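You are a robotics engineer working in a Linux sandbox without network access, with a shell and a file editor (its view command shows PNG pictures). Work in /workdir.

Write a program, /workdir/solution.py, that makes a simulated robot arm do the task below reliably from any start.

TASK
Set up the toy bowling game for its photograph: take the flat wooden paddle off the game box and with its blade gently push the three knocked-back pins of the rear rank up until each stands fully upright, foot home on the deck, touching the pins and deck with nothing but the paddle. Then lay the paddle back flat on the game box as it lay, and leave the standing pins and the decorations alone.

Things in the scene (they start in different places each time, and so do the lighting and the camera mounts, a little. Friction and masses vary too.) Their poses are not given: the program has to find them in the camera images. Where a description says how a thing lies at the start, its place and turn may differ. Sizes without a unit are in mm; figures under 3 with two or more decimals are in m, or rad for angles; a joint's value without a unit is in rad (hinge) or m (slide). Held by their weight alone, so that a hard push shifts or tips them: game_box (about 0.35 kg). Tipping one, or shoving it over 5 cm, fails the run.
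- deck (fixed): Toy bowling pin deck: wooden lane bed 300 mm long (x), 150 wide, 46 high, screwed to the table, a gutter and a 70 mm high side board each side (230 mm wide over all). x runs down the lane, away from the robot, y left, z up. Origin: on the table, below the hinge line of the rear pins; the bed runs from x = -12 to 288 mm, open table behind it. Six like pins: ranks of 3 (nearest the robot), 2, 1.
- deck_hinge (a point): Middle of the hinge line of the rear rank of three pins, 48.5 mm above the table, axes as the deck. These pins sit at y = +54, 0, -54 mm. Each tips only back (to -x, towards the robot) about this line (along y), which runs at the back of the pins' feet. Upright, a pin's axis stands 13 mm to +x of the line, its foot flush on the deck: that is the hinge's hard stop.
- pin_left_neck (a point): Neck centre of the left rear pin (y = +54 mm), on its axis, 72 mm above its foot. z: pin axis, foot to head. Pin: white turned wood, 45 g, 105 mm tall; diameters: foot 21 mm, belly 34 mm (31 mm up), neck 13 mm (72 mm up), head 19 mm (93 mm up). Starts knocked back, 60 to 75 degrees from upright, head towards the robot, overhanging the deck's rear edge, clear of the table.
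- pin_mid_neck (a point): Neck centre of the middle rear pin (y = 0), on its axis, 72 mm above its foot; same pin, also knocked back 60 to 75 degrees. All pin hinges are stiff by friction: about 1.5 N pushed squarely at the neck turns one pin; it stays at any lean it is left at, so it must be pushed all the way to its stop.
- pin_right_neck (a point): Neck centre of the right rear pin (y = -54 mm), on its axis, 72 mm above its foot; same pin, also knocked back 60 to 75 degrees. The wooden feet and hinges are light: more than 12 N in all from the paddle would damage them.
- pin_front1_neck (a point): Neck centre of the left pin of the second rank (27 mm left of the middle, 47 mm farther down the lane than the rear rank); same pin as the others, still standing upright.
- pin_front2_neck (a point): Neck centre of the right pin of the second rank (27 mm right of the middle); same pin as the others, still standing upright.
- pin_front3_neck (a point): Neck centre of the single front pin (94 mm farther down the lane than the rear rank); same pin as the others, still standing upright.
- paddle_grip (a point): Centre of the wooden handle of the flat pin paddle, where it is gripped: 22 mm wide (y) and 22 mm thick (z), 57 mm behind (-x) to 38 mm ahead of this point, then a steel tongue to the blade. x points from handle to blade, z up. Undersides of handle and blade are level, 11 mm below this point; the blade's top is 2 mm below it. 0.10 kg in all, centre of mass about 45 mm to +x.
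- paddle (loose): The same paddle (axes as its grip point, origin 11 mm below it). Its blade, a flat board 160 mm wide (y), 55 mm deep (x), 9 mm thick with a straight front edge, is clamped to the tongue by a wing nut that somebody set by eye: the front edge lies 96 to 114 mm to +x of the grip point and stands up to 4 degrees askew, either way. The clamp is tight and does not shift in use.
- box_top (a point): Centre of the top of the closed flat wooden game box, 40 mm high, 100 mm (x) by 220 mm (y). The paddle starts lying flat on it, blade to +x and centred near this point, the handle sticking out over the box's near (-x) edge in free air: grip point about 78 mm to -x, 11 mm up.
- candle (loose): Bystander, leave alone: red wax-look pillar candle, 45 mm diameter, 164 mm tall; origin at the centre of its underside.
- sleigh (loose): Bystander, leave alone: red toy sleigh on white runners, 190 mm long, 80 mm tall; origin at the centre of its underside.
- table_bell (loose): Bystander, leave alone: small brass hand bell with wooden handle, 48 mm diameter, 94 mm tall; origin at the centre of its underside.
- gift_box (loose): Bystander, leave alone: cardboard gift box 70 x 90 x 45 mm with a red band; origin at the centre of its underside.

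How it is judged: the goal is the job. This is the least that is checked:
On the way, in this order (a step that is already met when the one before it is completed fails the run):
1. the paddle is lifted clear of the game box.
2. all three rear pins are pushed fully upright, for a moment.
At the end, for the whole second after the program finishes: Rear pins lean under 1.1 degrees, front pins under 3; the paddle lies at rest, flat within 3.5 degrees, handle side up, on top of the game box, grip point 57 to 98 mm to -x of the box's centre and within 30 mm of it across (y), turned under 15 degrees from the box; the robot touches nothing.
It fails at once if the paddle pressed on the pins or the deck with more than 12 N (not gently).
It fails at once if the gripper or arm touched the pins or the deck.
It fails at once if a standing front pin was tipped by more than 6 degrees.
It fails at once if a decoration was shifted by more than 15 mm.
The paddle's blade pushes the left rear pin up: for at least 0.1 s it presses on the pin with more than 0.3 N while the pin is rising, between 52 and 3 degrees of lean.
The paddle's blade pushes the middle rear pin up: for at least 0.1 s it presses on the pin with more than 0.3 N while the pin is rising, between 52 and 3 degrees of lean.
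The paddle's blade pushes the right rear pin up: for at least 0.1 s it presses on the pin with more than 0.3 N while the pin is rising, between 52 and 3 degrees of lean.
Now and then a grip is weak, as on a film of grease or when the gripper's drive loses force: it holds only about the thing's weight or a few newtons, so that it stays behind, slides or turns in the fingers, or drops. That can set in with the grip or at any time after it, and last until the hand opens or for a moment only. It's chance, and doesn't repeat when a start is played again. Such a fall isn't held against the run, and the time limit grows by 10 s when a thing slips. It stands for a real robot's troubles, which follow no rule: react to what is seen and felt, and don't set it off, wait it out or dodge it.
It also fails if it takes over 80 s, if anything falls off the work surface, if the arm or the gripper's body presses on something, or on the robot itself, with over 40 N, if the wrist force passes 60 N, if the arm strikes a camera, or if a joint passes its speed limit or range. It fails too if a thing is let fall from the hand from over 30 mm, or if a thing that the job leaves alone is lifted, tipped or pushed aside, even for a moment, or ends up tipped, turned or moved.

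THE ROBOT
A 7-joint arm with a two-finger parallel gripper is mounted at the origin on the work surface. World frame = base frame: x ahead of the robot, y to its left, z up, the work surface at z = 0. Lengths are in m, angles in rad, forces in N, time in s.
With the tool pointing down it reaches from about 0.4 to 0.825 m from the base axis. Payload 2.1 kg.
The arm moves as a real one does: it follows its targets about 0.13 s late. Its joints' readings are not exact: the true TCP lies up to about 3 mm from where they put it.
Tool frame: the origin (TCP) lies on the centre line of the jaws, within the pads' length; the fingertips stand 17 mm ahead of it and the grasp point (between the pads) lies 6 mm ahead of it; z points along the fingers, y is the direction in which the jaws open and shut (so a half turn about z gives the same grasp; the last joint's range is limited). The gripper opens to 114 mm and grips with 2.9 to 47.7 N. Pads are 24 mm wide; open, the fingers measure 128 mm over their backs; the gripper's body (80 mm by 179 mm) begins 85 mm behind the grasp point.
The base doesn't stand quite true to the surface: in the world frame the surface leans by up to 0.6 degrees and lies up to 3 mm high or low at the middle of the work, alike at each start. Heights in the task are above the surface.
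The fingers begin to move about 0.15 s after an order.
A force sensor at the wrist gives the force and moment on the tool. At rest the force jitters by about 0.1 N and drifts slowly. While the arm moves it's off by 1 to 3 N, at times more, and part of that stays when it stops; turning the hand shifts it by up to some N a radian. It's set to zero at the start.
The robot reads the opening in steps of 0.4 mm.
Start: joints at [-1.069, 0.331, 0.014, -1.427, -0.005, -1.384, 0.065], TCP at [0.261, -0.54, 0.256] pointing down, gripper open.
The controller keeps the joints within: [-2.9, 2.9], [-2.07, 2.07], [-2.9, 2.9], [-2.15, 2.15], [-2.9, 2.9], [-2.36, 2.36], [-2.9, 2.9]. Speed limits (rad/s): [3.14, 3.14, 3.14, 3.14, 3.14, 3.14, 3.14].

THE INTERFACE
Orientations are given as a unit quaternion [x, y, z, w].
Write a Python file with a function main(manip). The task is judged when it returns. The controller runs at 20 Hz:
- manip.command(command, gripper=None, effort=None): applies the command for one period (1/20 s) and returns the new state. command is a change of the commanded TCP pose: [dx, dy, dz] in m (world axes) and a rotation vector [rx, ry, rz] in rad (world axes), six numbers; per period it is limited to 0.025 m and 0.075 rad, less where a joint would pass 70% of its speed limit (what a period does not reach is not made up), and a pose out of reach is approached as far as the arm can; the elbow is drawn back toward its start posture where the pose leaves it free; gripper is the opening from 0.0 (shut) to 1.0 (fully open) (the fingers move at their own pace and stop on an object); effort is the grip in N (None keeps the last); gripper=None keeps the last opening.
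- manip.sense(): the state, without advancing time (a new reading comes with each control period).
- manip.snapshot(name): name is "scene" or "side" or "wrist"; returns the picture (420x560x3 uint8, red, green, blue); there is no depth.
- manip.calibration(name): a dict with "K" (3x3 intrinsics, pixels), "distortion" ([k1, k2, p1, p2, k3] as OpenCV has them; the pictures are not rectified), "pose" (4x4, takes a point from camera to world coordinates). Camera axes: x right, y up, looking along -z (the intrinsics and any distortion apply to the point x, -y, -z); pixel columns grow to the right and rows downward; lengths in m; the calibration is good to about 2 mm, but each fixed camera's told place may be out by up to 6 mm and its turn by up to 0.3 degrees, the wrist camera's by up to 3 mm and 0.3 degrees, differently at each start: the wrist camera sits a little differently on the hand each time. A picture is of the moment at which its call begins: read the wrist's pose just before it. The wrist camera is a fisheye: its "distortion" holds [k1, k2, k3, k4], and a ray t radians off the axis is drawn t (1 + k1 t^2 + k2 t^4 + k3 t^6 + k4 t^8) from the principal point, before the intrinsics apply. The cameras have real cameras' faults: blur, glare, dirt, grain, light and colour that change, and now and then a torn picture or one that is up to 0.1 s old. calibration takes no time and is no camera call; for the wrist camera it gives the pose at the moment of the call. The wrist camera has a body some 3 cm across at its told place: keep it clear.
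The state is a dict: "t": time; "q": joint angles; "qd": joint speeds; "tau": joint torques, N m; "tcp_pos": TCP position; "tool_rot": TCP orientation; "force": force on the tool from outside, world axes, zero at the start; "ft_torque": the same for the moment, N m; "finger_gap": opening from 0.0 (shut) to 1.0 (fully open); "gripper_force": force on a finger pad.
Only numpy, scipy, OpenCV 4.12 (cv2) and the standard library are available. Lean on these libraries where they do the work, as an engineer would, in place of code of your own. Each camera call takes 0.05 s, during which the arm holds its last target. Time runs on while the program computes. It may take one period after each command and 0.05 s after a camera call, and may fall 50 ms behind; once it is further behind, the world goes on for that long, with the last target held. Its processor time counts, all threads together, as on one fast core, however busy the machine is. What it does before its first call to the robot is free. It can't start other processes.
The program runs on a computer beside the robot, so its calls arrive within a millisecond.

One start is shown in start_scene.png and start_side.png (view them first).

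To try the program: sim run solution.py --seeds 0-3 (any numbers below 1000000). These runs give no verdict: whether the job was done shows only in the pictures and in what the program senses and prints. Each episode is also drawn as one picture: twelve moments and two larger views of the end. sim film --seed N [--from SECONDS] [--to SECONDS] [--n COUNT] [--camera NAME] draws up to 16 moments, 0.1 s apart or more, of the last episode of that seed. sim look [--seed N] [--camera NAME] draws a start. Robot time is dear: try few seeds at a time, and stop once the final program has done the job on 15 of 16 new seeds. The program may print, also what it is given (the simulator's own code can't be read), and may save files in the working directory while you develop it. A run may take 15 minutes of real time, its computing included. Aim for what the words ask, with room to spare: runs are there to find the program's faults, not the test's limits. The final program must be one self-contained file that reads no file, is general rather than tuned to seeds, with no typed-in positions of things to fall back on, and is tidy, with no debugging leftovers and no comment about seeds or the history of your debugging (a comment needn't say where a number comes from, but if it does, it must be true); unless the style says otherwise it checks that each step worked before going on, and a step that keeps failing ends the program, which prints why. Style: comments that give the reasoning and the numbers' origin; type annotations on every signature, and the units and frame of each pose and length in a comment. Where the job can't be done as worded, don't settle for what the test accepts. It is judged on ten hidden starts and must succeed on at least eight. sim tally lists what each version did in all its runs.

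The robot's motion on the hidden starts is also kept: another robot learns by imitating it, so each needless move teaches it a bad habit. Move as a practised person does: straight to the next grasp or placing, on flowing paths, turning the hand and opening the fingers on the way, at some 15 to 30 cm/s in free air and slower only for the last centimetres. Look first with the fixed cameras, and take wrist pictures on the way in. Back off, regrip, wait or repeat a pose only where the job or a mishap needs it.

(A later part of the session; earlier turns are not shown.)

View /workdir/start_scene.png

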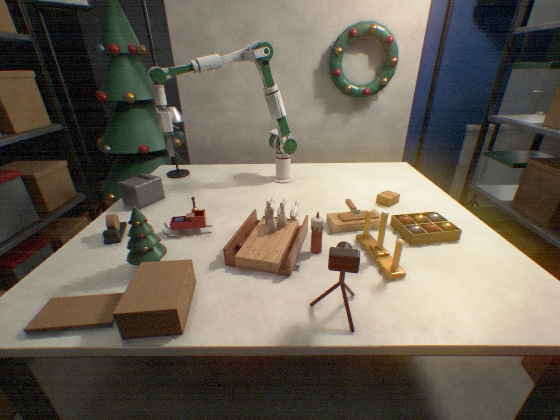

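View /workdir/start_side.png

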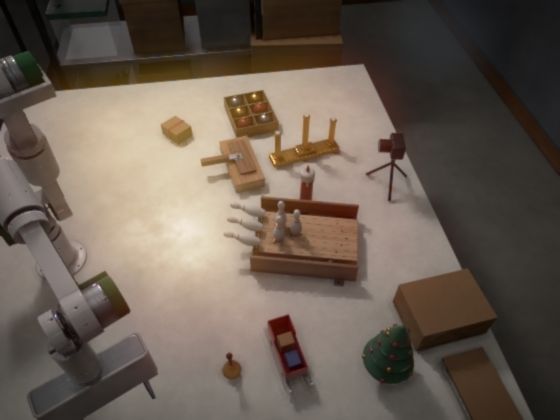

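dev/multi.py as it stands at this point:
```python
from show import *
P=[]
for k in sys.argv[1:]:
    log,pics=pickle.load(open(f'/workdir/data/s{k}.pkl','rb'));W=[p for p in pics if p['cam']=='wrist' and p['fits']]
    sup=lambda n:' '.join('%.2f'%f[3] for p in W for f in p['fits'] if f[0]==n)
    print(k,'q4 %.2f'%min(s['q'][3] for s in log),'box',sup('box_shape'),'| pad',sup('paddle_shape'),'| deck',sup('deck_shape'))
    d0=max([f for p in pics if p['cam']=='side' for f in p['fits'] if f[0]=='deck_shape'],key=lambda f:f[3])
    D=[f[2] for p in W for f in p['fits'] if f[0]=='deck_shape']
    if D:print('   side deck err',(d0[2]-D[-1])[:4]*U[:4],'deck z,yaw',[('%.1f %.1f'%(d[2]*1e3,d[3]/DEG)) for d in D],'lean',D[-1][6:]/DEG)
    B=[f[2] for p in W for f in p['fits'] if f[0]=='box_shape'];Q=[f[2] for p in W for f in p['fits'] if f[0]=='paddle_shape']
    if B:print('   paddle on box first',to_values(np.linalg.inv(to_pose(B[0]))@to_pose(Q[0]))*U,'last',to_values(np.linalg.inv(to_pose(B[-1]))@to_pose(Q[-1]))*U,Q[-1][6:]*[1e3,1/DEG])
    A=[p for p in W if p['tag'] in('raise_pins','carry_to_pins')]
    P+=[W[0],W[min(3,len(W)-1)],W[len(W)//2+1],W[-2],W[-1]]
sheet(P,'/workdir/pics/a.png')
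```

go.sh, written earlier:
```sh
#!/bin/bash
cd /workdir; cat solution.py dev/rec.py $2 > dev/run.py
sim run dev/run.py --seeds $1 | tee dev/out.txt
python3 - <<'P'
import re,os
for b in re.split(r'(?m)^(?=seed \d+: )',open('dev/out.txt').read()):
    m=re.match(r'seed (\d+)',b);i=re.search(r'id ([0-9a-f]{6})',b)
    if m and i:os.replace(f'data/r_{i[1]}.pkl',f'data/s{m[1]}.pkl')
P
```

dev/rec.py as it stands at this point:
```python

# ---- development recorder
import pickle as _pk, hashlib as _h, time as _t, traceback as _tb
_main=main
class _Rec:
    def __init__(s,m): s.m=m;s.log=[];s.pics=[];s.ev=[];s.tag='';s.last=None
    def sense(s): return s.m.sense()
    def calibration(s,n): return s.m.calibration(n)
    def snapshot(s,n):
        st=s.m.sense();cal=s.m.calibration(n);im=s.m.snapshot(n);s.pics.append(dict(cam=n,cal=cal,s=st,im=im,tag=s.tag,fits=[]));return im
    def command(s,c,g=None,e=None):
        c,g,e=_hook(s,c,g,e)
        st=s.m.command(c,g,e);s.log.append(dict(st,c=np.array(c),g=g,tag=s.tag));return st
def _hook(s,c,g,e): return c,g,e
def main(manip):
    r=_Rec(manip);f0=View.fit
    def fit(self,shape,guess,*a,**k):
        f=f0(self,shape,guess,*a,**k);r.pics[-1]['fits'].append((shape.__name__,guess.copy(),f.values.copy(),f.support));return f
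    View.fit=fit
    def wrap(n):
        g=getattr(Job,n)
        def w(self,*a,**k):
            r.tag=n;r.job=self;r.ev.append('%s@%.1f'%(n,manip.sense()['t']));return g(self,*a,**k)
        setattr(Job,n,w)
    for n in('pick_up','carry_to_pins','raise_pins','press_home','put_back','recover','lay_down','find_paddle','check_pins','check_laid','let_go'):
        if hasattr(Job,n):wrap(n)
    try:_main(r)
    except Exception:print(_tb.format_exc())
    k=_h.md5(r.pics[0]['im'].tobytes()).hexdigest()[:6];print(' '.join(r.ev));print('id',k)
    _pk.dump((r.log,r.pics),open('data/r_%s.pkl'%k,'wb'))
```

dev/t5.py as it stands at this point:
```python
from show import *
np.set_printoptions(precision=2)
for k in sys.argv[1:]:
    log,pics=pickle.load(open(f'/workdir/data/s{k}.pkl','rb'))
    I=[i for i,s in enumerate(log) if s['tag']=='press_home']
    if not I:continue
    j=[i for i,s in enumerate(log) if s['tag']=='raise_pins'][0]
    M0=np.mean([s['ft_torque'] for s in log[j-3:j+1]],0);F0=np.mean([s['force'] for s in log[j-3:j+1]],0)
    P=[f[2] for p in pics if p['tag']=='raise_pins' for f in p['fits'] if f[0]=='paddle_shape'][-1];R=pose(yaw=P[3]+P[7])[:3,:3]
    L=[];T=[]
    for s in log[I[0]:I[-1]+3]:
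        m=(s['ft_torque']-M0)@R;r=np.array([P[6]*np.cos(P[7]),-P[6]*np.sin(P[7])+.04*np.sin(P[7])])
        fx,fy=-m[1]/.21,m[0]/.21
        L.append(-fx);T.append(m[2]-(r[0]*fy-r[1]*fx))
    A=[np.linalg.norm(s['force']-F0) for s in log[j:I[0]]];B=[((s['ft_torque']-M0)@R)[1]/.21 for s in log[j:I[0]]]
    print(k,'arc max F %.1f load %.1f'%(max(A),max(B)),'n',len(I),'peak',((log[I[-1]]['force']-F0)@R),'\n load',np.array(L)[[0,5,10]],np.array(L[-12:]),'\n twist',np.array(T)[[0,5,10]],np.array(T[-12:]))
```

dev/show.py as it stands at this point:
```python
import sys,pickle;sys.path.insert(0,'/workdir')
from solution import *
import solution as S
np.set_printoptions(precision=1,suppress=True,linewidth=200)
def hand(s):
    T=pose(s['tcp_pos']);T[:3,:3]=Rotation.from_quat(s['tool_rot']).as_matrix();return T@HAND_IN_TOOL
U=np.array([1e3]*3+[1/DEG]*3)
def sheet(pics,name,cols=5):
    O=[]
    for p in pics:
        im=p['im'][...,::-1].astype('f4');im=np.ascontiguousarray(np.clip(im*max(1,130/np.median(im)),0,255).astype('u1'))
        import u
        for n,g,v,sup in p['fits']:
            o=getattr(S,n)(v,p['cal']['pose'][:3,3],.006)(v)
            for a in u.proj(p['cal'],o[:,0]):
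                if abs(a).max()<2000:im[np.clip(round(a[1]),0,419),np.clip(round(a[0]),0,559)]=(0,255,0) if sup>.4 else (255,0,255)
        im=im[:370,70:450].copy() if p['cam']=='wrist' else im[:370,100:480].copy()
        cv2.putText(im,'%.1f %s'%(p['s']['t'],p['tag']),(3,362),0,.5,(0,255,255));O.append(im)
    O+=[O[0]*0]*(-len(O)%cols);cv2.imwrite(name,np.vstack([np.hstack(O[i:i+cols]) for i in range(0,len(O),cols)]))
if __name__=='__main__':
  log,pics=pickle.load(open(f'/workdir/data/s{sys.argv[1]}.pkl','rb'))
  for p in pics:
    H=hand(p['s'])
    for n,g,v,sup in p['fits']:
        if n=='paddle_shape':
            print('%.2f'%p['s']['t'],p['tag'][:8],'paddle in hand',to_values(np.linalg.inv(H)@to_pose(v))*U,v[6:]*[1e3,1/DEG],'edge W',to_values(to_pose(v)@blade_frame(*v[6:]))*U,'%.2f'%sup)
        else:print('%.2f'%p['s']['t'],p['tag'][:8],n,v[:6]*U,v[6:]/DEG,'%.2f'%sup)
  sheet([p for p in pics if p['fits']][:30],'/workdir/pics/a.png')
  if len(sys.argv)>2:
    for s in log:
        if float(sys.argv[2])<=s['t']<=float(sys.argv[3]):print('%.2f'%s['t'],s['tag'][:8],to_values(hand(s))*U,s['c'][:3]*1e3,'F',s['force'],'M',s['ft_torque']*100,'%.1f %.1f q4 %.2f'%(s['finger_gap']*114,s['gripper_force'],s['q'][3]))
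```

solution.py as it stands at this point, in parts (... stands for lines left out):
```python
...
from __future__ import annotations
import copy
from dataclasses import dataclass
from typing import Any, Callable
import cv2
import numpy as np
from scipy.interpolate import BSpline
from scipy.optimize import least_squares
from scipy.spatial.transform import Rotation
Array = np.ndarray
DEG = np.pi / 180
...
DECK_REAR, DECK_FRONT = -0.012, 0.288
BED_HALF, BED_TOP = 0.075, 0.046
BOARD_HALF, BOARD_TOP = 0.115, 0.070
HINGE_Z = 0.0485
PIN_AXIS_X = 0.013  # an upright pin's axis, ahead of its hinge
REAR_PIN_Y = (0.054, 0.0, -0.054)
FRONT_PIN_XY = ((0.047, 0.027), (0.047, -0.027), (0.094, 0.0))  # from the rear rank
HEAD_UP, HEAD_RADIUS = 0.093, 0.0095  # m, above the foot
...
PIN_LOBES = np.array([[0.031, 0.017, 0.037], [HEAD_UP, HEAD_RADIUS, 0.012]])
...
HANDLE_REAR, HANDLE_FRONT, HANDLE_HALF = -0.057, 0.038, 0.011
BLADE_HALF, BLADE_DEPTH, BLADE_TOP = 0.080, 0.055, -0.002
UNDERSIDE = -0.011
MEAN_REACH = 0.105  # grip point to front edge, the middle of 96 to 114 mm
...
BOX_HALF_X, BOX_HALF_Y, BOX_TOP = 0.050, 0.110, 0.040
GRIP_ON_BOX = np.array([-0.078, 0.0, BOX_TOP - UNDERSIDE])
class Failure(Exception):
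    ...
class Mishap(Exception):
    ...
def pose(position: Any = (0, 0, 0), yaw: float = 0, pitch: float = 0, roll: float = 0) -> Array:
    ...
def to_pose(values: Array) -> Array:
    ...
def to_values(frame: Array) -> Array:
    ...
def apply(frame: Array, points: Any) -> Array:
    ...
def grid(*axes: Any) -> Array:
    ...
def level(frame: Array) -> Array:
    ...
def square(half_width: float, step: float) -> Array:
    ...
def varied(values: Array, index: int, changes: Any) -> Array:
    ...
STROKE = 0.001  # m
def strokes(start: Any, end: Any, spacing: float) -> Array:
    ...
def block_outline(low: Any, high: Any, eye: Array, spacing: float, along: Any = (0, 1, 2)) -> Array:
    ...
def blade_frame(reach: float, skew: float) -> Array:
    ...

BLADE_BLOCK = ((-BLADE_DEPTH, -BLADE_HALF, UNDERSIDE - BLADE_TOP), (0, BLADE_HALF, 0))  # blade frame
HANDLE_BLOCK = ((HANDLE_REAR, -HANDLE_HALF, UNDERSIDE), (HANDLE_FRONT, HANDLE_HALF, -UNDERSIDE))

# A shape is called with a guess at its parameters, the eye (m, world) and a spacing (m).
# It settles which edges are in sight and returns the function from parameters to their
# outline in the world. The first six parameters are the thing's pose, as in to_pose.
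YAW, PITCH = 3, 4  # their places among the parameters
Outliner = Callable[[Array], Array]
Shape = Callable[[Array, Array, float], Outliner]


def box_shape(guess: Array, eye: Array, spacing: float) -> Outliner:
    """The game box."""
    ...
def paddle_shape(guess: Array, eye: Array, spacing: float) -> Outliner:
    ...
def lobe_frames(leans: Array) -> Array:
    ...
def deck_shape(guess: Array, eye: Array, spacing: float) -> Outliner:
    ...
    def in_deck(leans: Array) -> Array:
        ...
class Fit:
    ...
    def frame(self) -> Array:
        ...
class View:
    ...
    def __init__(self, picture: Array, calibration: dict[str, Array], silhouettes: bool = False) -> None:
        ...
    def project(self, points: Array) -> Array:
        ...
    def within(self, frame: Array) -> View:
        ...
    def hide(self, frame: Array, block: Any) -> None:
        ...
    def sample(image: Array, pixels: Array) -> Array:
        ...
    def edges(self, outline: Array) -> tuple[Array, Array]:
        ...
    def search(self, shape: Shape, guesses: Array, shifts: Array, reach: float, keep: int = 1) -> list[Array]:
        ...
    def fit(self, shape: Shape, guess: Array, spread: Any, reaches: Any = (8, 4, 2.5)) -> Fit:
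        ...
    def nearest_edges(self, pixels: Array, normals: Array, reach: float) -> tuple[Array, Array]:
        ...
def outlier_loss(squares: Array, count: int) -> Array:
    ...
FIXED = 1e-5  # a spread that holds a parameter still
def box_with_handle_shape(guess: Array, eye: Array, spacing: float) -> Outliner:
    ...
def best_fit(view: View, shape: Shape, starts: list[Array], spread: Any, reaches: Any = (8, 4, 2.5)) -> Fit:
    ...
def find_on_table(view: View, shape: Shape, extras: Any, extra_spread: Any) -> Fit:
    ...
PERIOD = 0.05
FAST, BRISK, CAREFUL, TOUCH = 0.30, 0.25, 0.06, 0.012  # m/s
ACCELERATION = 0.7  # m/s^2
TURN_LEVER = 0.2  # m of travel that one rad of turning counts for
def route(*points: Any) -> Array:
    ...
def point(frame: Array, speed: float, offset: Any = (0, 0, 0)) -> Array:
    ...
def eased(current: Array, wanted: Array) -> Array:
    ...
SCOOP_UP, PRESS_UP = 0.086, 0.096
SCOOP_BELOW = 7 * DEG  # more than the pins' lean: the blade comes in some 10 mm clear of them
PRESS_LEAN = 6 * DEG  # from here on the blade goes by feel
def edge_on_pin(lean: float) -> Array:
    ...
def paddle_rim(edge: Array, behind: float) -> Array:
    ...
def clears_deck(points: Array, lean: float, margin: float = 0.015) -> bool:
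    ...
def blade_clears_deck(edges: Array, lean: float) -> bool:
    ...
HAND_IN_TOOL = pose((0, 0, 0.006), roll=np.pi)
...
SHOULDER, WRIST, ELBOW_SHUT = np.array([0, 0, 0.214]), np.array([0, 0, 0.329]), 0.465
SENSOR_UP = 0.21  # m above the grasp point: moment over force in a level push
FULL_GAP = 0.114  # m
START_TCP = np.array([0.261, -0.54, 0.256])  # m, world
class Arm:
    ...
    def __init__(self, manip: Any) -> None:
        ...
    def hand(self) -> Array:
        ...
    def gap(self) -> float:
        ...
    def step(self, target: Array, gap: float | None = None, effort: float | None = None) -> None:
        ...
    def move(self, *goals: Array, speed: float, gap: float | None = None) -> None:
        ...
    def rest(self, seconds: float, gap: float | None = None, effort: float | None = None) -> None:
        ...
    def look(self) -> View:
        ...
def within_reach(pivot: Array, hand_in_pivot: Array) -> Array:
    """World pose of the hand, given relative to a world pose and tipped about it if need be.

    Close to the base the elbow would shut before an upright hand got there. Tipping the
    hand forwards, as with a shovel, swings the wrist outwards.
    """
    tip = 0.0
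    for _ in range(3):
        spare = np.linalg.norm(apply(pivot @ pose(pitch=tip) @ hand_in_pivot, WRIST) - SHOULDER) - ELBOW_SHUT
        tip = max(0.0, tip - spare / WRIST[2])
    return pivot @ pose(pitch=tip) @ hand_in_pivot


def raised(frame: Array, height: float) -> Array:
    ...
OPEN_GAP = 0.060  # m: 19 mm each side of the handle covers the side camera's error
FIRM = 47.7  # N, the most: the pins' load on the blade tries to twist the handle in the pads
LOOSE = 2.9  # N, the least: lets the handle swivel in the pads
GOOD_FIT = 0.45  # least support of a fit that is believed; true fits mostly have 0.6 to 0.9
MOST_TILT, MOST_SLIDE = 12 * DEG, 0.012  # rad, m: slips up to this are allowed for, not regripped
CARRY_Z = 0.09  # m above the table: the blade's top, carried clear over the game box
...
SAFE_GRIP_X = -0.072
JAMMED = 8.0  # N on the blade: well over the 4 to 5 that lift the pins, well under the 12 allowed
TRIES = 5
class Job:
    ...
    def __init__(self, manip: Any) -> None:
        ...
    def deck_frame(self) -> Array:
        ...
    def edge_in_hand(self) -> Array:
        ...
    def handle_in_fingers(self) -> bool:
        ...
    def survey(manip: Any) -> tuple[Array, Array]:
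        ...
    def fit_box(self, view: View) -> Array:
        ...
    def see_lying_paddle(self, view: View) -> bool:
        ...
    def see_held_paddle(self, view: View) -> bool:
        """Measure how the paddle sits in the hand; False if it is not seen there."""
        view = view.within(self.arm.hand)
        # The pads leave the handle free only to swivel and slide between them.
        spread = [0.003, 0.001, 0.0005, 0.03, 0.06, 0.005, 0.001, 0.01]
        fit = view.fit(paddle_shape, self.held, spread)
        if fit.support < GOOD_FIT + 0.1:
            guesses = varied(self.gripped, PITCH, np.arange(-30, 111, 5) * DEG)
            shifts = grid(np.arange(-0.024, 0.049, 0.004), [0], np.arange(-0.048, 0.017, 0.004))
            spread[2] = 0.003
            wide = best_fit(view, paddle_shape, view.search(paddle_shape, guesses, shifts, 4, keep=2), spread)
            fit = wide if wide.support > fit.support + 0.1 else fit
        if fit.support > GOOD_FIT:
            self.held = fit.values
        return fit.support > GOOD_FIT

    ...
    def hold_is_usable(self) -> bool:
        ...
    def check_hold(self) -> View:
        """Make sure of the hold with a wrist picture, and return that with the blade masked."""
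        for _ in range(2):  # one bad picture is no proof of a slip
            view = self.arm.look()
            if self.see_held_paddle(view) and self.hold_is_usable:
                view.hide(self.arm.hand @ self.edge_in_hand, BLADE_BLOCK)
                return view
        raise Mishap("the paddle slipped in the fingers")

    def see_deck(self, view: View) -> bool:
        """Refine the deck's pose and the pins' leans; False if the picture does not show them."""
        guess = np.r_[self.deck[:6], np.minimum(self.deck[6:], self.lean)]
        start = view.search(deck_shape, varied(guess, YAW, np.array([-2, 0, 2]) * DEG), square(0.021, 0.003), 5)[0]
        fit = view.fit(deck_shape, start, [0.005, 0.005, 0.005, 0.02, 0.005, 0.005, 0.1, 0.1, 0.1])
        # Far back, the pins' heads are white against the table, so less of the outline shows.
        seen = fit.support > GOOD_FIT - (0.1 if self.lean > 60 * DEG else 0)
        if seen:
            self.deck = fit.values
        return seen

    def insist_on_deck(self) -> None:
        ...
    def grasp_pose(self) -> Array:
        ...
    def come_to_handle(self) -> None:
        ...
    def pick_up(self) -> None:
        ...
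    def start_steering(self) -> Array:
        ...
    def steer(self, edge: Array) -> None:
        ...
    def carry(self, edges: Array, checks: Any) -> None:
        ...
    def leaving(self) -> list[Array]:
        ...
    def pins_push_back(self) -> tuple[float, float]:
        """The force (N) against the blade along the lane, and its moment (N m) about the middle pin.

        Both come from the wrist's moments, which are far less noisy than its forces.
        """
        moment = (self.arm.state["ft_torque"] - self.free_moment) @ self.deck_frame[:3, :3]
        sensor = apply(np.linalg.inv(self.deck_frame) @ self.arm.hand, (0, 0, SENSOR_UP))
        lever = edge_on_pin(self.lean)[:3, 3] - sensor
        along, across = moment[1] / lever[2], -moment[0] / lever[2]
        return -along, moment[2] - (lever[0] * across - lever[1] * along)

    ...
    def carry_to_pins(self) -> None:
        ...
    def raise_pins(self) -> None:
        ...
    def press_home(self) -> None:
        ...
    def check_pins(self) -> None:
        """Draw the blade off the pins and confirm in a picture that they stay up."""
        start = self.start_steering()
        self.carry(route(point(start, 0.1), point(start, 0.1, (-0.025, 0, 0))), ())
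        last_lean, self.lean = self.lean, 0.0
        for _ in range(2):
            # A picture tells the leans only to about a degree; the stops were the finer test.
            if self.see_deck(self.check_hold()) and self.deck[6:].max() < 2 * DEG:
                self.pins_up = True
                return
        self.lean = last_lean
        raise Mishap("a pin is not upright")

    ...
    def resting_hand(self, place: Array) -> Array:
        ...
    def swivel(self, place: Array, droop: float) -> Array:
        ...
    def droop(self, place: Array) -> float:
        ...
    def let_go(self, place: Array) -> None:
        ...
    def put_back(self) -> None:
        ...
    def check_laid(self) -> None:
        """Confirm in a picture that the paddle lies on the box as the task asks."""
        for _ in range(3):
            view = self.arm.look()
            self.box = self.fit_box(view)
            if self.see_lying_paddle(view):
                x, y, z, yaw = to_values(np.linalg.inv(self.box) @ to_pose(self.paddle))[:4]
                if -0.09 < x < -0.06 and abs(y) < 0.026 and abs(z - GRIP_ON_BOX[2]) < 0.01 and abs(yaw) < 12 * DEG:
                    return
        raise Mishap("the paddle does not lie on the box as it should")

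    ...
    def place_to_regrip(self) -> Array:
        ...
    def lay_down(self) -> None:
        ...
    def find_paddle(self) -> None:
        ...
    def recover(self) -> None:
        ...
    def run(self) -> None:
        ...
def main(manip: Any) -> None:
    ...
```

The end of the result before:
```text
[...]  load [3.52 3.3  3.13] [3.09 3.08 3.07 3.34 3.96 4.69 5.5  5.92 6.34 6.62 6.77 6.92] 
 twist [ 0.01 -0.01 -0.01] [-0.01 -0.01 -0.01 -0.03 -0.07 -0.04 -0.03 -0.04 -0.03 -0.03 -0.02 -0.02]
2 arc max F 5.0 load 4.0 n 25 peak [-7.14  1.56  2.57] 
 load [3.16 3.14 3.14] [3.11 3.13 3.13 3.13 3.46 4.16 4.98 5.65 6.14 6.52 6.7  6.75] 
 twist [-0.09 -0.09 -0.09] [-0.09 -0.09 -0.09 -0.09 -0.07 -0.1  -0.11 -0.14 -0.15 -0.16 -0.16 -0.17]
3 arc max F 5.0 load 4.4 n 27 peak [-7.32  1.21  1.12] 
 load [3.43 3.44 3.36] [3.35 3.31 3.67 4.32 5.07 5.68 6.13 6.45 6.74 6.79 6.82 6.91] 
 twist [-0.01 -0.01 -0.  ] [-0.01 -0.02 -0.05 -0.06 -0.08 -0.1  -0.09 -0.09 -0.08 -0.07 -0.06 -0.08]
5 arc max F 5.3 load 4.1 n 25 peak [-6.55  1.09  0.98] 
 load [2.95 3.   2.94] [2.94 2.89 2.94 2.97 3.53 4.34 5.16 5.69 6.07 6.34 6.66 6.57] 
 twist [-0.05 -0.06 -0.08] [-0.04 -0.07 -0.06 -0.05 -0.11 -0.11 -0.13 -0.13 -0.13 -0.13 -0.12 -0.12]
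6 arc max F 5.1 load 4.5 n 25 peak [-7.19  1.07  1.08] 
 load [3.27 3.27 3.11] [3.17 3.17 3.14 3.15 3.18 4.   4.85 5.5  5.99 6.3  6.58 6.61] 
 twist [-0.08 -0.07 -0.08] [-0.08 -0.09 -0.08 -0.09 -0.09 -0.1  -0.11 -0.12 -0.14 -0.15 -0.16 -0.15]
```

```bash
cd /workdir; python3 - <<'E'
s=open('dev/rec.py').read()
s=s.replace("r.pics[-1]['fits'].append((shape.__name__,guess.copy(),f.values.copy(),f.support));return f","""v=f.values.copy()
        if np.abs(self.eye-r.pics[-1]['cal']['pose'][:3,3]).max()>1e-6:v[:6]=to_values(r.job.arm.hand@to_pose(v))
        r.pics[-1]['fits'].append((shape.__name__,guess.copy(),v,f.support));return f""")
open('dev/rec.py','w').write(s)
E
cat > dev/fix.py <<'E'
from show import *
for k in sys.argv[1:]:
    log,pics=pickle.load(open(f'/workdir/data/s{k}.pkl','rb'))
    for p in pics:
        for n,g,v,s in p['fits']:
            if n=='paddle_shape' and v[0]<.2:v[:6]=to_values(hand(p['s'])@to_pose(v))
    pickle.dump((log,pics),open(f'/workdir/data/s{k}.pkl','wb'))
E
python3 dev/fix.py 4 28 31 1 2 3 5 6;python3 dev/t5.py 4 28 31 1 2 3 5 6 | grep twist
cat > dev/t6.py <<'E'
from show import *
P=[]
for k in sys.argv[1:]:
    log,pics=pickle.load(open(f'/workdir/data/s{k}.pkl','rb'));P+=[p for p in pics if p['tag']=='check_pins'][:1]+[p for p in pics if p['tag']=='put_back'][:1]
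for p in P:
    if p['tag']=='put_back':p['im']=np.roll(p['im'],-110,1);p['fits']=[]
sheet(P,'/workdir/pics/a.png',4)
E
python3 dev/t6.py 4 28 31 1 2 3 5 6; python3 dev/show.py 1 | grep raise; python3 dev/t6.py 4 28 31 1 2 3 5 6
```

View /workdir/pics/a.png

```text
 twist [-0.01  0.    0.  ] [ 0.   -0.01 -0.01 -0.02  0.    0.02  0.01  0.01  0.01  0.    0.    0.01]
 twist [-0.01 -0.    0.  ] [ 0.    0.   -0.   -0.01  0.03  0.05  0.06  0.05  0.04  0.05  0.04  0.05]
 twist [0.01 0.   0.  ] [ 0.01  0.01  0.01  0.01  0.02 -0.02 -0.02 -0.05 -0.06 -0.08 -0.09 -0.09]
 twist [-0.03 -0.04 -0.04] [-0.04 -0.04 -0.04 -0.07 -0.11 -0.09 -0.09 -0.1  -0.1  -0.1  -0.09 -0.1 ]
 twist [-0.01 -0.01 -0.  ] [-0.01 -0.01 -0.01 -0.    0.02  0.01  0.02  0.01  0.01  0.01  0.01  0.01]
 twist [-0.01 -0.    0.  ] [-0.01 -0.01 -0.05 -0.05 -0.07 -0.09 -0.08 -0.08 -0.07 -0.05 -0.05 -0.07]
 twist [-0.03 -0.04 -0.05] [-0.02 -0.04 -0.03 -0.03 -0.08 -0.08 -0.09 -0.08 -0.08 -0.08 -0.07 -0.07]
 twist [-0.01 -0.   -0.01] [-0.01 -0.02 -0.02 -0.02 -0.02 -0.01  0.   -0.   -0.01 -0.01 -0.02 -0.01]
8.72 raise_pi paddle in hand [-0.3  3.  -1.  -2.9  0.2  1.6] [107.3  -0.8] edge W [514.1  29.2  63.5   1.5   3.2   0.3] 0.73
8.72 raise_pi deck_shape [602.6  38.2  -5.5   2.4   0.1   0.2] [60.  69.7 63.6] 0.63
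9.62 raise_pi paddle in hand [-0.1  3.5 -1.1 -2.5  1.3  2. ] [107.4  -0.7] edge W [530.6  35.7  84.6   3.    1.6   0.4] 0.70
9.62 raise_pi deck_shape [608.6  38.3  -6.6   2.9   0.    0.3] [53.8 57.2 61.4] 0.35
10.27 raise_pi paddle in hand [-0.2  3.4 -1.2 -2.6  0.8  2.3] [107.4  -0.7] edge W [554.5  36.7 113.    2.2  -0.6   0.4] 0.67
10.27 raise_pi deck_shape [609.9  39.   -5.    2.3   0.1   0.3] [37.9 41.8 38.8] 0.47
10.87 raise_pi paddle in hand [-0.2  3.4 -1.3 -2.7  0.3  2.5] [107.5  -0.7] edge W [582.4  37.9 128.7   2.4  -0.5   0.2] 0.68
10.87 raise_pi deck_shape [602.1  38.5  -4.4   2.3   0.5   0.5] [18.6 17.3 17.6] 0.77
```

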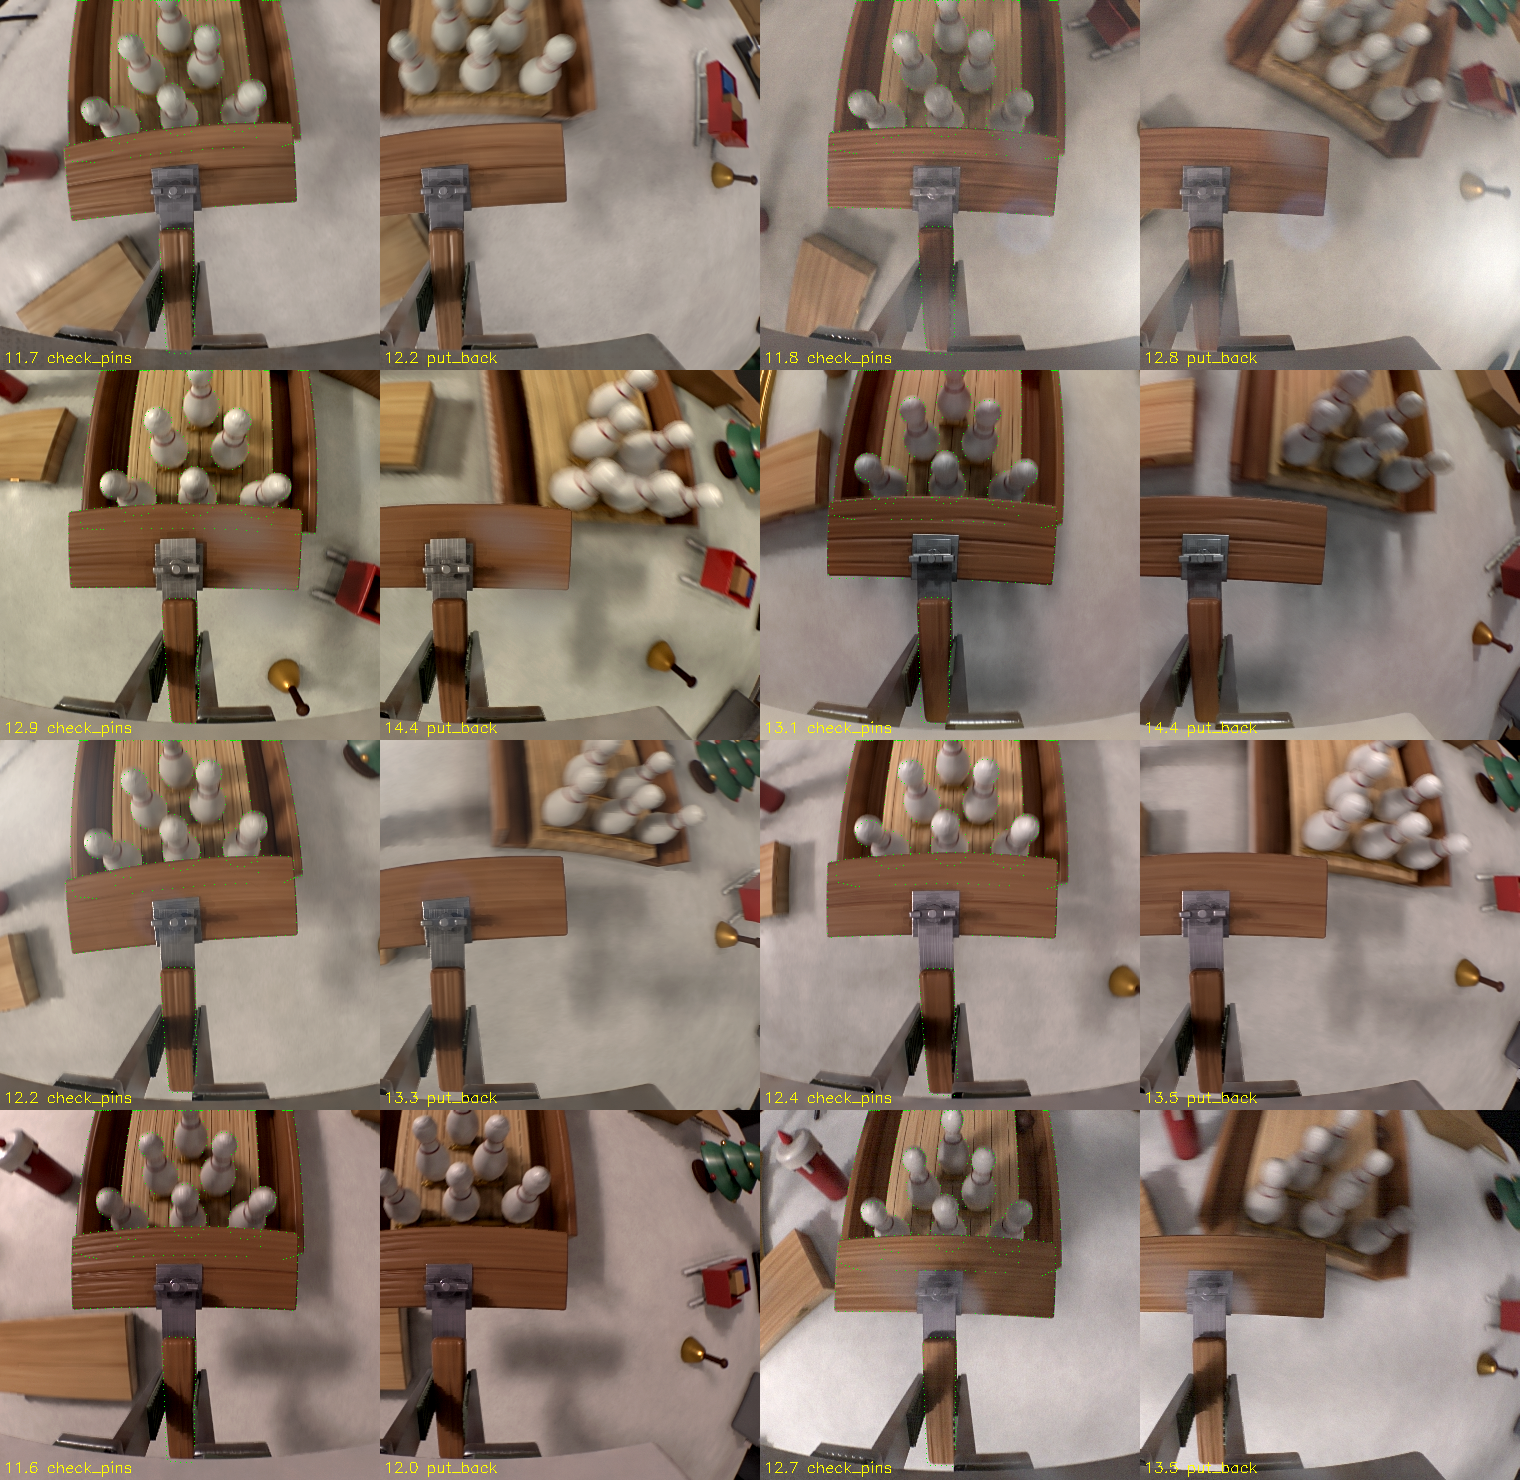

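```bash
cd /workdir; python3 - <<'E'
s=open('/workdir/dev/tail.py').read()
def rep(a,b):
    global s
    assert a in s,a
    s=s.replace(a,b)
rep('''        start = view.search(deck_shape, varied(guess, YAW, np.array([-2, 0, 2]) * DEG), square(0.021, 0.003), 5)[0]
        fit = view.fit(deck_shape, start, [0.005, 0.005, 0.005, 0.02, 0.005, 0.005, 0.1, 0.1, 0.1])
        # Far back, the pins' heads are white against the table, so less of the outline shows.
        seen = fit.support > GOOD_FIT - (0.1 if self.lean > 60 * DEG else 0)
''','''        spread = [0.005, 0.005, 0.005, 0.02, 0.005, 0.005, 0.1, 0.1, 0.1]
        fit = view.fit(deck_shape, guess, spread)
        if fit.support < 0.7:
            start = view.search(deck_shape, varied(guess, YAW, np.array([-2, 0, 2]) * DEG), square(0.021, 0.003), 5)[0]
            fit = max(fit, view.fit(deck_shape, start, spread), key=lambda fit: fit.support)
        # Far back, the pins' heads are white against the table, so less of the outline shows.
        seen = fit.support > GOOD_FIT + (-0.1 if self.lean > 60 * DEG else 0.1)
''')
rep('''        fit = view.fit(paddle_shape, self.held, spread)
''','''        guess = self.held.copy()
        guess[ROLL] = self.gripped[ROLL]
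        fit = view.fit(paddle_shape, guess, spread)
''')
rep('''        sensor = apply(np.linalg.inv(self.deck_frame) @ self.arm.hand, (0, 0, SENSOR_UP))
        lever = edge_on_pin(self.lean)[:3, 3] - sensor
''','''        hand = np.linalg.inv(self.deck_frame) @ self.arm.hand
        lever = (hand @ self.edge_in_hand)[:3, 3] * (1, 0, 1) - apply(hand, (0, 0, SENSOR_UP))
''')
rep("point(start, 0.1), point(start, 0.1, (-0.025, 0, 0))","point(start, CAREFUL), point(start, 0.03, (-0.022, 0, 0))")
rep("self.deck[6:].max() < 2 * DEG","self.deck[6:].max() < 1.5 * DEG")
rep('''        for _ in range(2):
            # A picture tells the leans only to about a degree; the stops were the finer test.''','''        for _ in range(3):
            # A picture tells the leans only to half a degree or so; the stops were the finer test.''')
open('/workdir/dev/tail.py','w').write(s)
s=open('/workdir/dev/head.py').read()
rep("YAW, PITCH = 3, 4","YAW, PITCH, ROLL = 3, 4, 5")
open('/workdir/dev/head.py','w').write(s)
s=open('/workdir/dev/rec.py').read()
rep("    k=_h.md5","""    if globals().get('_AUDIT'):
        j=r.job;a=j.arm;r.tag='audit';View.fit=f0
        g=j.deck_frame@pose((-.07,0,.2));a.move(raised(a.target,.1),g,speed=.3);a.rest(.5);L=[]
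        for _ in range(3):
            v=a.look();x=np.r_[j.deck[:6],0,0,0];x=v.search(deck_shape,x[None],square(.012,.002),3)[0]
            f=v.fit(deck_shape,x,[.005,.005,.005,.02,.01,.01,.1,.1,.1],(8,4,2.5,2.5));L.append(f.values[6:])
        print('AUDIT leans',np.degrees(np.median(L,0)).round(2),'%.2f'%f.support)
    k=_h.md5""")
open('/workdir/dev/rec.py','w').write(s)
E
echo "_AUDIT=True" > dev/audit.py
cat dev/head.py dev/tail.py > solution.py; dev/go.sh 7-16 dev/audit.py | grep -v -e drawn -e printed -e ' id ';  python3 dev/multi.py $(seq 7 16); python3 dev/t5.py $(seq 7 16) | grep twist
```

```text
seed 7: ran (19.82 s, 0.23 s of it while the program computed)
  peaks (forces smoothed over 0.04 s; joint_speed as a share of its limit): {'wrist_N': 7.77, 'joint_speed': 0.22}
    Done: the pins are up and the paddle is back on the box.
    AUDIT leans [0.21 1.06 0.18] 0.97
    pick_up@0.4 carry_to_pins@5.5 raise_pins@7.6 press_home@10.4 check_pins@11.8 put_back@12.5 let_go@14.9 check_laid@16.2
seed 8: ran (19.66 s, 0.26 s of it while the program computed)
  peaks (forces smoothed over 0.04 s; joint_speed as a share of its limit): {'wrist_N': 7.67, 'joint_speed': 0.25}
    Done: the pins are up and the paddle is back on the box.
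    AUDIT leans [0.58 1.04 0.15] 0.96
    pick_up@0.4 carry_to_pins@5.2 raise_pins@7.5 press_home@10.3 check_pins@11.5 put_back@12.2 let_go@14.5 check_laid@16.0
seed 9: ran (21.4 s, 0.25 s of it while the program computed)
  peaks (forces smoothed over 0.04 s; joint_speed as a share of its limit): {'wrist_N': 7.34, 'joint_speed': 0.33}
    Done: the pins are up and the paddle is back on the box.
    AUDIT leans [0.16 1.22 0.72] 0.91
    pick_up@0.4 carry_to_pins@5.8 raise_pins@8.4 press_home@11.2 check_pins@12.4 put_back@13.1 let_go@15.9 check_laid@17.4
seed 10: ran (25.47 s, 0.27 s of it while the program computed)
  peaks (forces smoothed over 0.04 s; joint_speed as a share of its limit): {'wrist_N': 50.34, 'joint_speed': 0.28}
    Trying again: the paddle slipped in the fingers.
    Done: the pins are up and the paddle is back on the box.
    AUDIT leans [ 0.17  0.59 -0.17] 0.95
    pick_up@0.4 carry_to_pins@5.2 recover@5.9 lay_down@6.2 let_go@7.0 pick_up@9.1 carry_to_pins@10.2 raise_pins@12.6 press_home@15.4 check_pins@16.7 put_back@17.3 let_go@20.0 check_laid@21.5
seed 11: ran (21.99 s, 0.19 s of it while the program computed)
  peaks (forces smoothed over 0.04 s; joint_speed as a share of its limit): {'wrist_N': 7.49, 'joint_speed': 0.23}
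    Done: the pins are up and the paddle is back on the box.
    AUDIT leans [ 0.01  0.68 -0.01] 0.89
    pick_up@0.3 carry_to_pins@5.7 raise_pins@8.5 press_home@11.3 check_pins@12.6 put_back@13.2 let_go@16.3 check_laid@17.8
seed 12: ran (21.52 s, 0.32 s of it while the program computed)
  peaks (forces smoothed over 0.04 s; joint_speed as a share of its limit): {'wrist_N': 6.61, 'joint_speed': 0.36}
    Done: the pins are up and the paddle is back on the box.
    AUDIT leans [0.41 0.77 0.92] 0.92
    pick_up@0.5 carry_to_pins@5.6 raise_pins@8.7 press_home@11.5 check_pins@12.9 put_back@13.5 let_go@16.2 check_laid@17.8
seed 13: ran (20.98 s, 0.28 s of it while the program computed)
  peaks (forces smoothed over 0.04 s; joint_speed as a share of its limit): {'wrist_N': 7.01, 'joint_speed': 0.32}
    Done: the pins are up and the paddle is back on the box.
    AUDIT leans [0.28 0.93 0.69] 0.87
    pick_up@0.4 carry_to_pins@5.6 raise_pins@8.1 press_home@10.9 check_pins@12.1 put_back@12.8 let_go@15.5 check_laid@16.9
seed 14: ran (20.82 s, 0.27 s of it while the program computed)
  peaks (forces smoothed over 0.04 s; joint_speed as a share of its limit): {'wrist_N': 7.54, 'joint_speed': 0.26}
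    Done: the pins are up and the paddle is back on the box.
    AUDIT leans [0.26 1.46 1.11] 0.90
    pick_up@0.4 carry_to_pins@5.4 raise_pins@8.0 press_home@10.8 check_pins@11.9 put_back@12.6 let_go@15.4 check_laid@16.9
seed 15: ran (19.33 s, 0.13 s of it while the program computed)
  peaks (forces smoothed over 0.04 s; joint_speed as a share of its limit): {'wrist_N': 7.23, 'joint_speed': 0.25}
    Done: the pins are up and the paddle is back on the box.
    AUDIT leans [0.16 0.76 0.01] 0.96
    pick_up@0.3 carry_to_pins@5.3 raise_pins@7.4 press_home@10.2 check_pins@11.5 put_back@12.2 let_go@14.4 check_laid@15.8
seed 16: ran (20.95 s, 0.25 s of it while the program computed)
  peaks (forces smoothed over 0.04 s; joint_speed as a share of its limit): {'wrist_N': 7.13, 'joint_speed': 0.37}
    Done: the pins are up and the paddle is back on the box.
    AUDIT leans [0.2  0.88 0.47] 0.97
    pick_up@0.4 carry_to_pins@5.5 raise_pins@8.2 press_home@11.1 check_pins@12.4 put_back@13.1 let_go@15.7 check_laid@17.1
10 run
7 q4 -2.00 box 0.84 0.83 0.84 0.88 0.87 | pad 0.50 0.39 0.33 0.47 0.40 0.43 0.73 0.76 0.70 0.68 0.67 0.67 0.72 0.60 0.39 0.73 | deck 0.52 0.57 0.76 0.85 0.79 0.77
   side deck err [-1.3 -1.4  5.3 -1.3] deck z,yaw ['-5.4 -24.3', '-5.4 -24.3', '-5.6 -24.2', '-5.7 -24.3', '-5.6 -24.3', '-5.3 -24.3'] lean [-0.5 -0.7  0.3]
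   paddle on box first [-73.1  -1.2  49.9  -3.1  -0.1   0.3] last [-70.5   0.9  41.1  -3.4  -0.3   0.3] [110.1   3.5]
8 q4 -2.09 box 0.90 0.81 0.86 0.91 | pad 0.77 0.91 0.81 0.82 0.83 0.82 0.76 0.72 0.75 0.72 0.82 0.82 0.91 | deck 0.00 0.39 0.84 0.87 0.83 0.77
   side deck err [ 0.1 -9.9  5.1 -1.2] deck z,yaw ['-0.0 -8.4', '-5.8 -8.8', '-5.7 -7.4', '-5.8 -7.4', '-6.2 -7.3', '-5.1 -7.2'] lean [0.2 0.  0.7]
   paddle on box first [-84.1   0.8  46.6  -3.3  -0.4   0.4] last [-69.    2.6  46.3  -5.1  -0.4   0.4] [106.6  -1.4]
9 q4 -2.09 box 0.73 0.73 0.70 0.76 | pad 0.67 0.61 0.46 0.56 0.75 0.82 0.76 0.78 0.72 0.71 0.81 0.75 0.78 | deck 0.51 0.51 0.75 0.80 0.78 0.76
   side deck err [-8.1  1.4  3.4 -0.6] deck z,yaw ['-3.6 -9.1', '-3.5 -9.2', '-3.9 -9.0', '-4.3 -9.1', '-3.9 -9.0', '-3.4 -9.0'] lean [ 0.  -0.1  0.1]
   paddle on box first [-79.2  -1.8  48.8  -3.9  -0.1   0.6] last [-73.5  -4.7  50.6  -4.3  -0.2   0.5] [102.7  -1.1]
10 q4 -2.09 box 0.91 0.87 0.88 0.71 0.96 | pad 0.62 0.56 0.46 0.31 0.34 0.36 0.35 0.25 0.43 0.33 0.26 0.43 0.57 0.49 0.70 0.74 0.76 0.69 0.70 0.69 0.74 0.78 0.77 0.58 0.57 | deck 0.66 0.00 0.60 0.60 0.65 0.65 0.77 0.82
   side deck err [ 1.   0.6  7.1 -0.7] deck z,yaw ['-7.2 -7.3', '-0.0 -6.3', '-8.6 -8.2', '-8.6 -8.2', '-7.4 -7.5', '-7.4 -7.5', '-7.3 -7.4', '-7.1 -7.6'] lean [-0.5 -0.3 -0.2]
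   paddle on box first [-81.1  10.9  42.2  -1.3  -0.2   0.3] last [-69.6   9.9  47.3  -2.7  -0.7   0. ] [113.9  -3.1]
11 q4 -2.10 box 0.89 0.77 0.84 0.80 | pad 0.83 0.67 0.57 0.76 0.85 0.87 0.83 0.82 0.79 0.79 0.80 0.78 0.88 | deck 0.55 0.65 0.79 0.79 0.74 0.67 0.67
   side deck err [ 4.7 -3.4  6.3 -0.7] deck z,yaw ['-7.2 -33.2', '-7.5 -33.2', '-7.7 -33.1', '-7.8 -33.1', '-7.3 -32.8', '-6.3 -33.0', '-6.3 -33.0'] lean [-1.  -0.9 -0.2]
   paddle on box first [-75.7   4.   43.2   0.2  -0.4   1.1] last [-69.9   3.6  46.2  -2.9  -0.4   0.5] [111.8   1.7]
12 q4 -2.09 box 0.89 0.81 0.73 0.85 | pad 0.78 0.91 0.62 0.65 0.79 0.67 0.61 0.68 0.71 0.67 0.68 0.65 0.83 | deck 0.58 0.61 0.85 0.83 0.83 0.78
   side deck err [-5.3 -1.6  2.4 -0.3] deck z,yaw ['-3.9 21.6', '-3.8 21.6', '-2.8 21.6', '-3.1 21.6', '-2.9 21.6', '-2.4 21.6'] lean [0.9 0.6 1.1]
   paddle on box first [-74.9   9.6  45.4   0.1  -0.4   0.5] last [-68.5  12.2  46.1  -2.5  -0.5   0.4] [105.3   0.3]
13 q4 -2.09 box 0.77 0.74 0.74 0.77 | pad 0.65 0.80 0.59 0.59 0.74 0.76 0.68 0.67 0.68 0.71 0.82 0.77 0.83 | deck 0.55 0.50 0.69 0.70 0.78 0.76 0.75
   side deck err [-5.  -1.6  2.6 -1. ] deck z,yaw ['-3.0 2.2', '-3.0 2.1', '-3.2 2.2', '-3.1 2.1', '-3.5 2.2', '-3.6 2.3', '-2.6 2.1'] lean [-0.1 -0.   0.4]
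   paddle on box first [-74.9  11.1  50.6   2.4  -0.1   0.2] last [-69.5   9.7  52.   -0.5  -0.3  -0. ] [104.2   0.5]
14 q4 -2.03 box 0.87 0.74 0.80 0.86 | pad 0.49 0.67 0.56 0.57 0.74 0.82 0.76 0.72 0.69 0.70 0.82 0.60 0.87 | deck 0.27 0.55 0.71 0.75 0.78 0.74
   side deck err [-1.  -5.6  5.5 -1. ] deck z,yaw ['-0.6 -8.2', '-5.7 -7.1', '-5.9 -7.0', '-6.3 -6.9', '-6.2 -6.9', '-5.5 -7.0'] lean [-0.1 -0.4  0.4]
   paddle on box first [-77.    4.3  48.1   3.5  -0.1   0.4] last [-68.9   3.1  47.2   3.9  -0.3   0.5] [103.6   2.6]
15 q4 -2.10 box 0.85 0.79 0.46 0.81 | pad 0.65 0.80 0.67 0.71 0.77 0.76 0.68 0.63 0.61 0.66 0.76 0.70 0.79 | deck 0.00 0.40 0.78 0.81 0.84 0.75
   side deck err [-1.5 -8.5  2.9 -0.4] deck z,yaw ['-0.0 -9.3', '-4.5 -10.0', '-3.6 -9.2', '-3.6 -9.1', '-3.6 -9.0', '-2.9 -8.9'] lean [0.3 0.5 0.5]
   paddle on box first [-77.6  10.8  48.4   3.3  -0.4   0.4] last [-78.8  13.9  47.8   2.8  -0.5   0.5] [113.8  -1. ]
16 q4 -2.10 box 0.84 0.80 0.79 0.84 | pad 0.84 0.88 0.79 0.75 0.85 0.79 0.71 0.64 0.68 0.72 0.68 0.74 0.86 | deck 0.00 0.63 0.88 0.88 0.84 0.75
   side deck err [  2.6 -12.5   2.5   0. ] deck z,yaw ['-0.0 16.5', '-3.3 16.4', '-3.3 16.4', '-3.2 16.4', '-3.0 16.6', '-2.5 16.5'] lean [0.1 0.2 1. ]
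   paddle on box first [-81.5   6.5  48.    2.   -0.3   0.8] last [-67.9   9.9  48.8   0.8  -0.4   0.2] [115.1   1.2]
 twist [-0.01 -0.01 -0.01] [-0.02 -0.   -0.    0.02  0.03  0.04  0.05  0.05  0.04  0.04  0.04  0.05]
 twist [ 0.   -0.    0.01] [ 0.   -0.   -0.    0.    0.02 -0.   -0.01 -0.01 -0.02 -0.02 -0.01 -0.02]
 twist [-0.   -0.01 -0.01] [-0.01 -0.01 -0.01 -0.01 -0.01 -0.03 -0.04 -0.04 -0.03 -0.03 -0.04 -0.02]
 twist [-0.02 -0.02 -0.02] [-0.04 -0.04 -0.1  -0.15 -0.18 -0.18 -0.18 -0.16 -0.13 -0.12 -0.11 -0.09]
 twist [-0.  0. -0.] [ 0.   -0.01 -0.    0.   -0.03 -0.06 -0.04 -0.03 -0.04 -0.04 -0.03 -0.02]
 twist [-0.02 -0.02 -0.02] [-0.01 -0.02 -0.05 -0.04 -0.04 -0.01  0.01  0.02  0.02  0.02  0.02  0.01]
 twist [-0.01 -0.   -0.  ] [ 0.   -0.01  0.    0.   -0.03 -0.07 -0.06 -0.06 -0.06 -0.04 -0.04 -0.04]
 twist [ 0.   -0.01 -0.01] [-0.01 -0.01 -0.02 -0.02 -0.02 -0.04 -0.04 -0.04 -0.04 -0.05 -0.04 -0.04]
 twist [ 0.   -0.   -0.01] [-0.   -0.02 -0.02 -0.04 -0.05 -0.07 -0.08 -0.07 -0.07 -0.07 -0.05 -0.03]
 twist [-0.01 -0.01 -0.03] [-0.02 -0.06 -0.09 -0.12 -0.12 -0.1  -0.09 -0.07 -0.06 -0.04 -0.02 -0.01]
```

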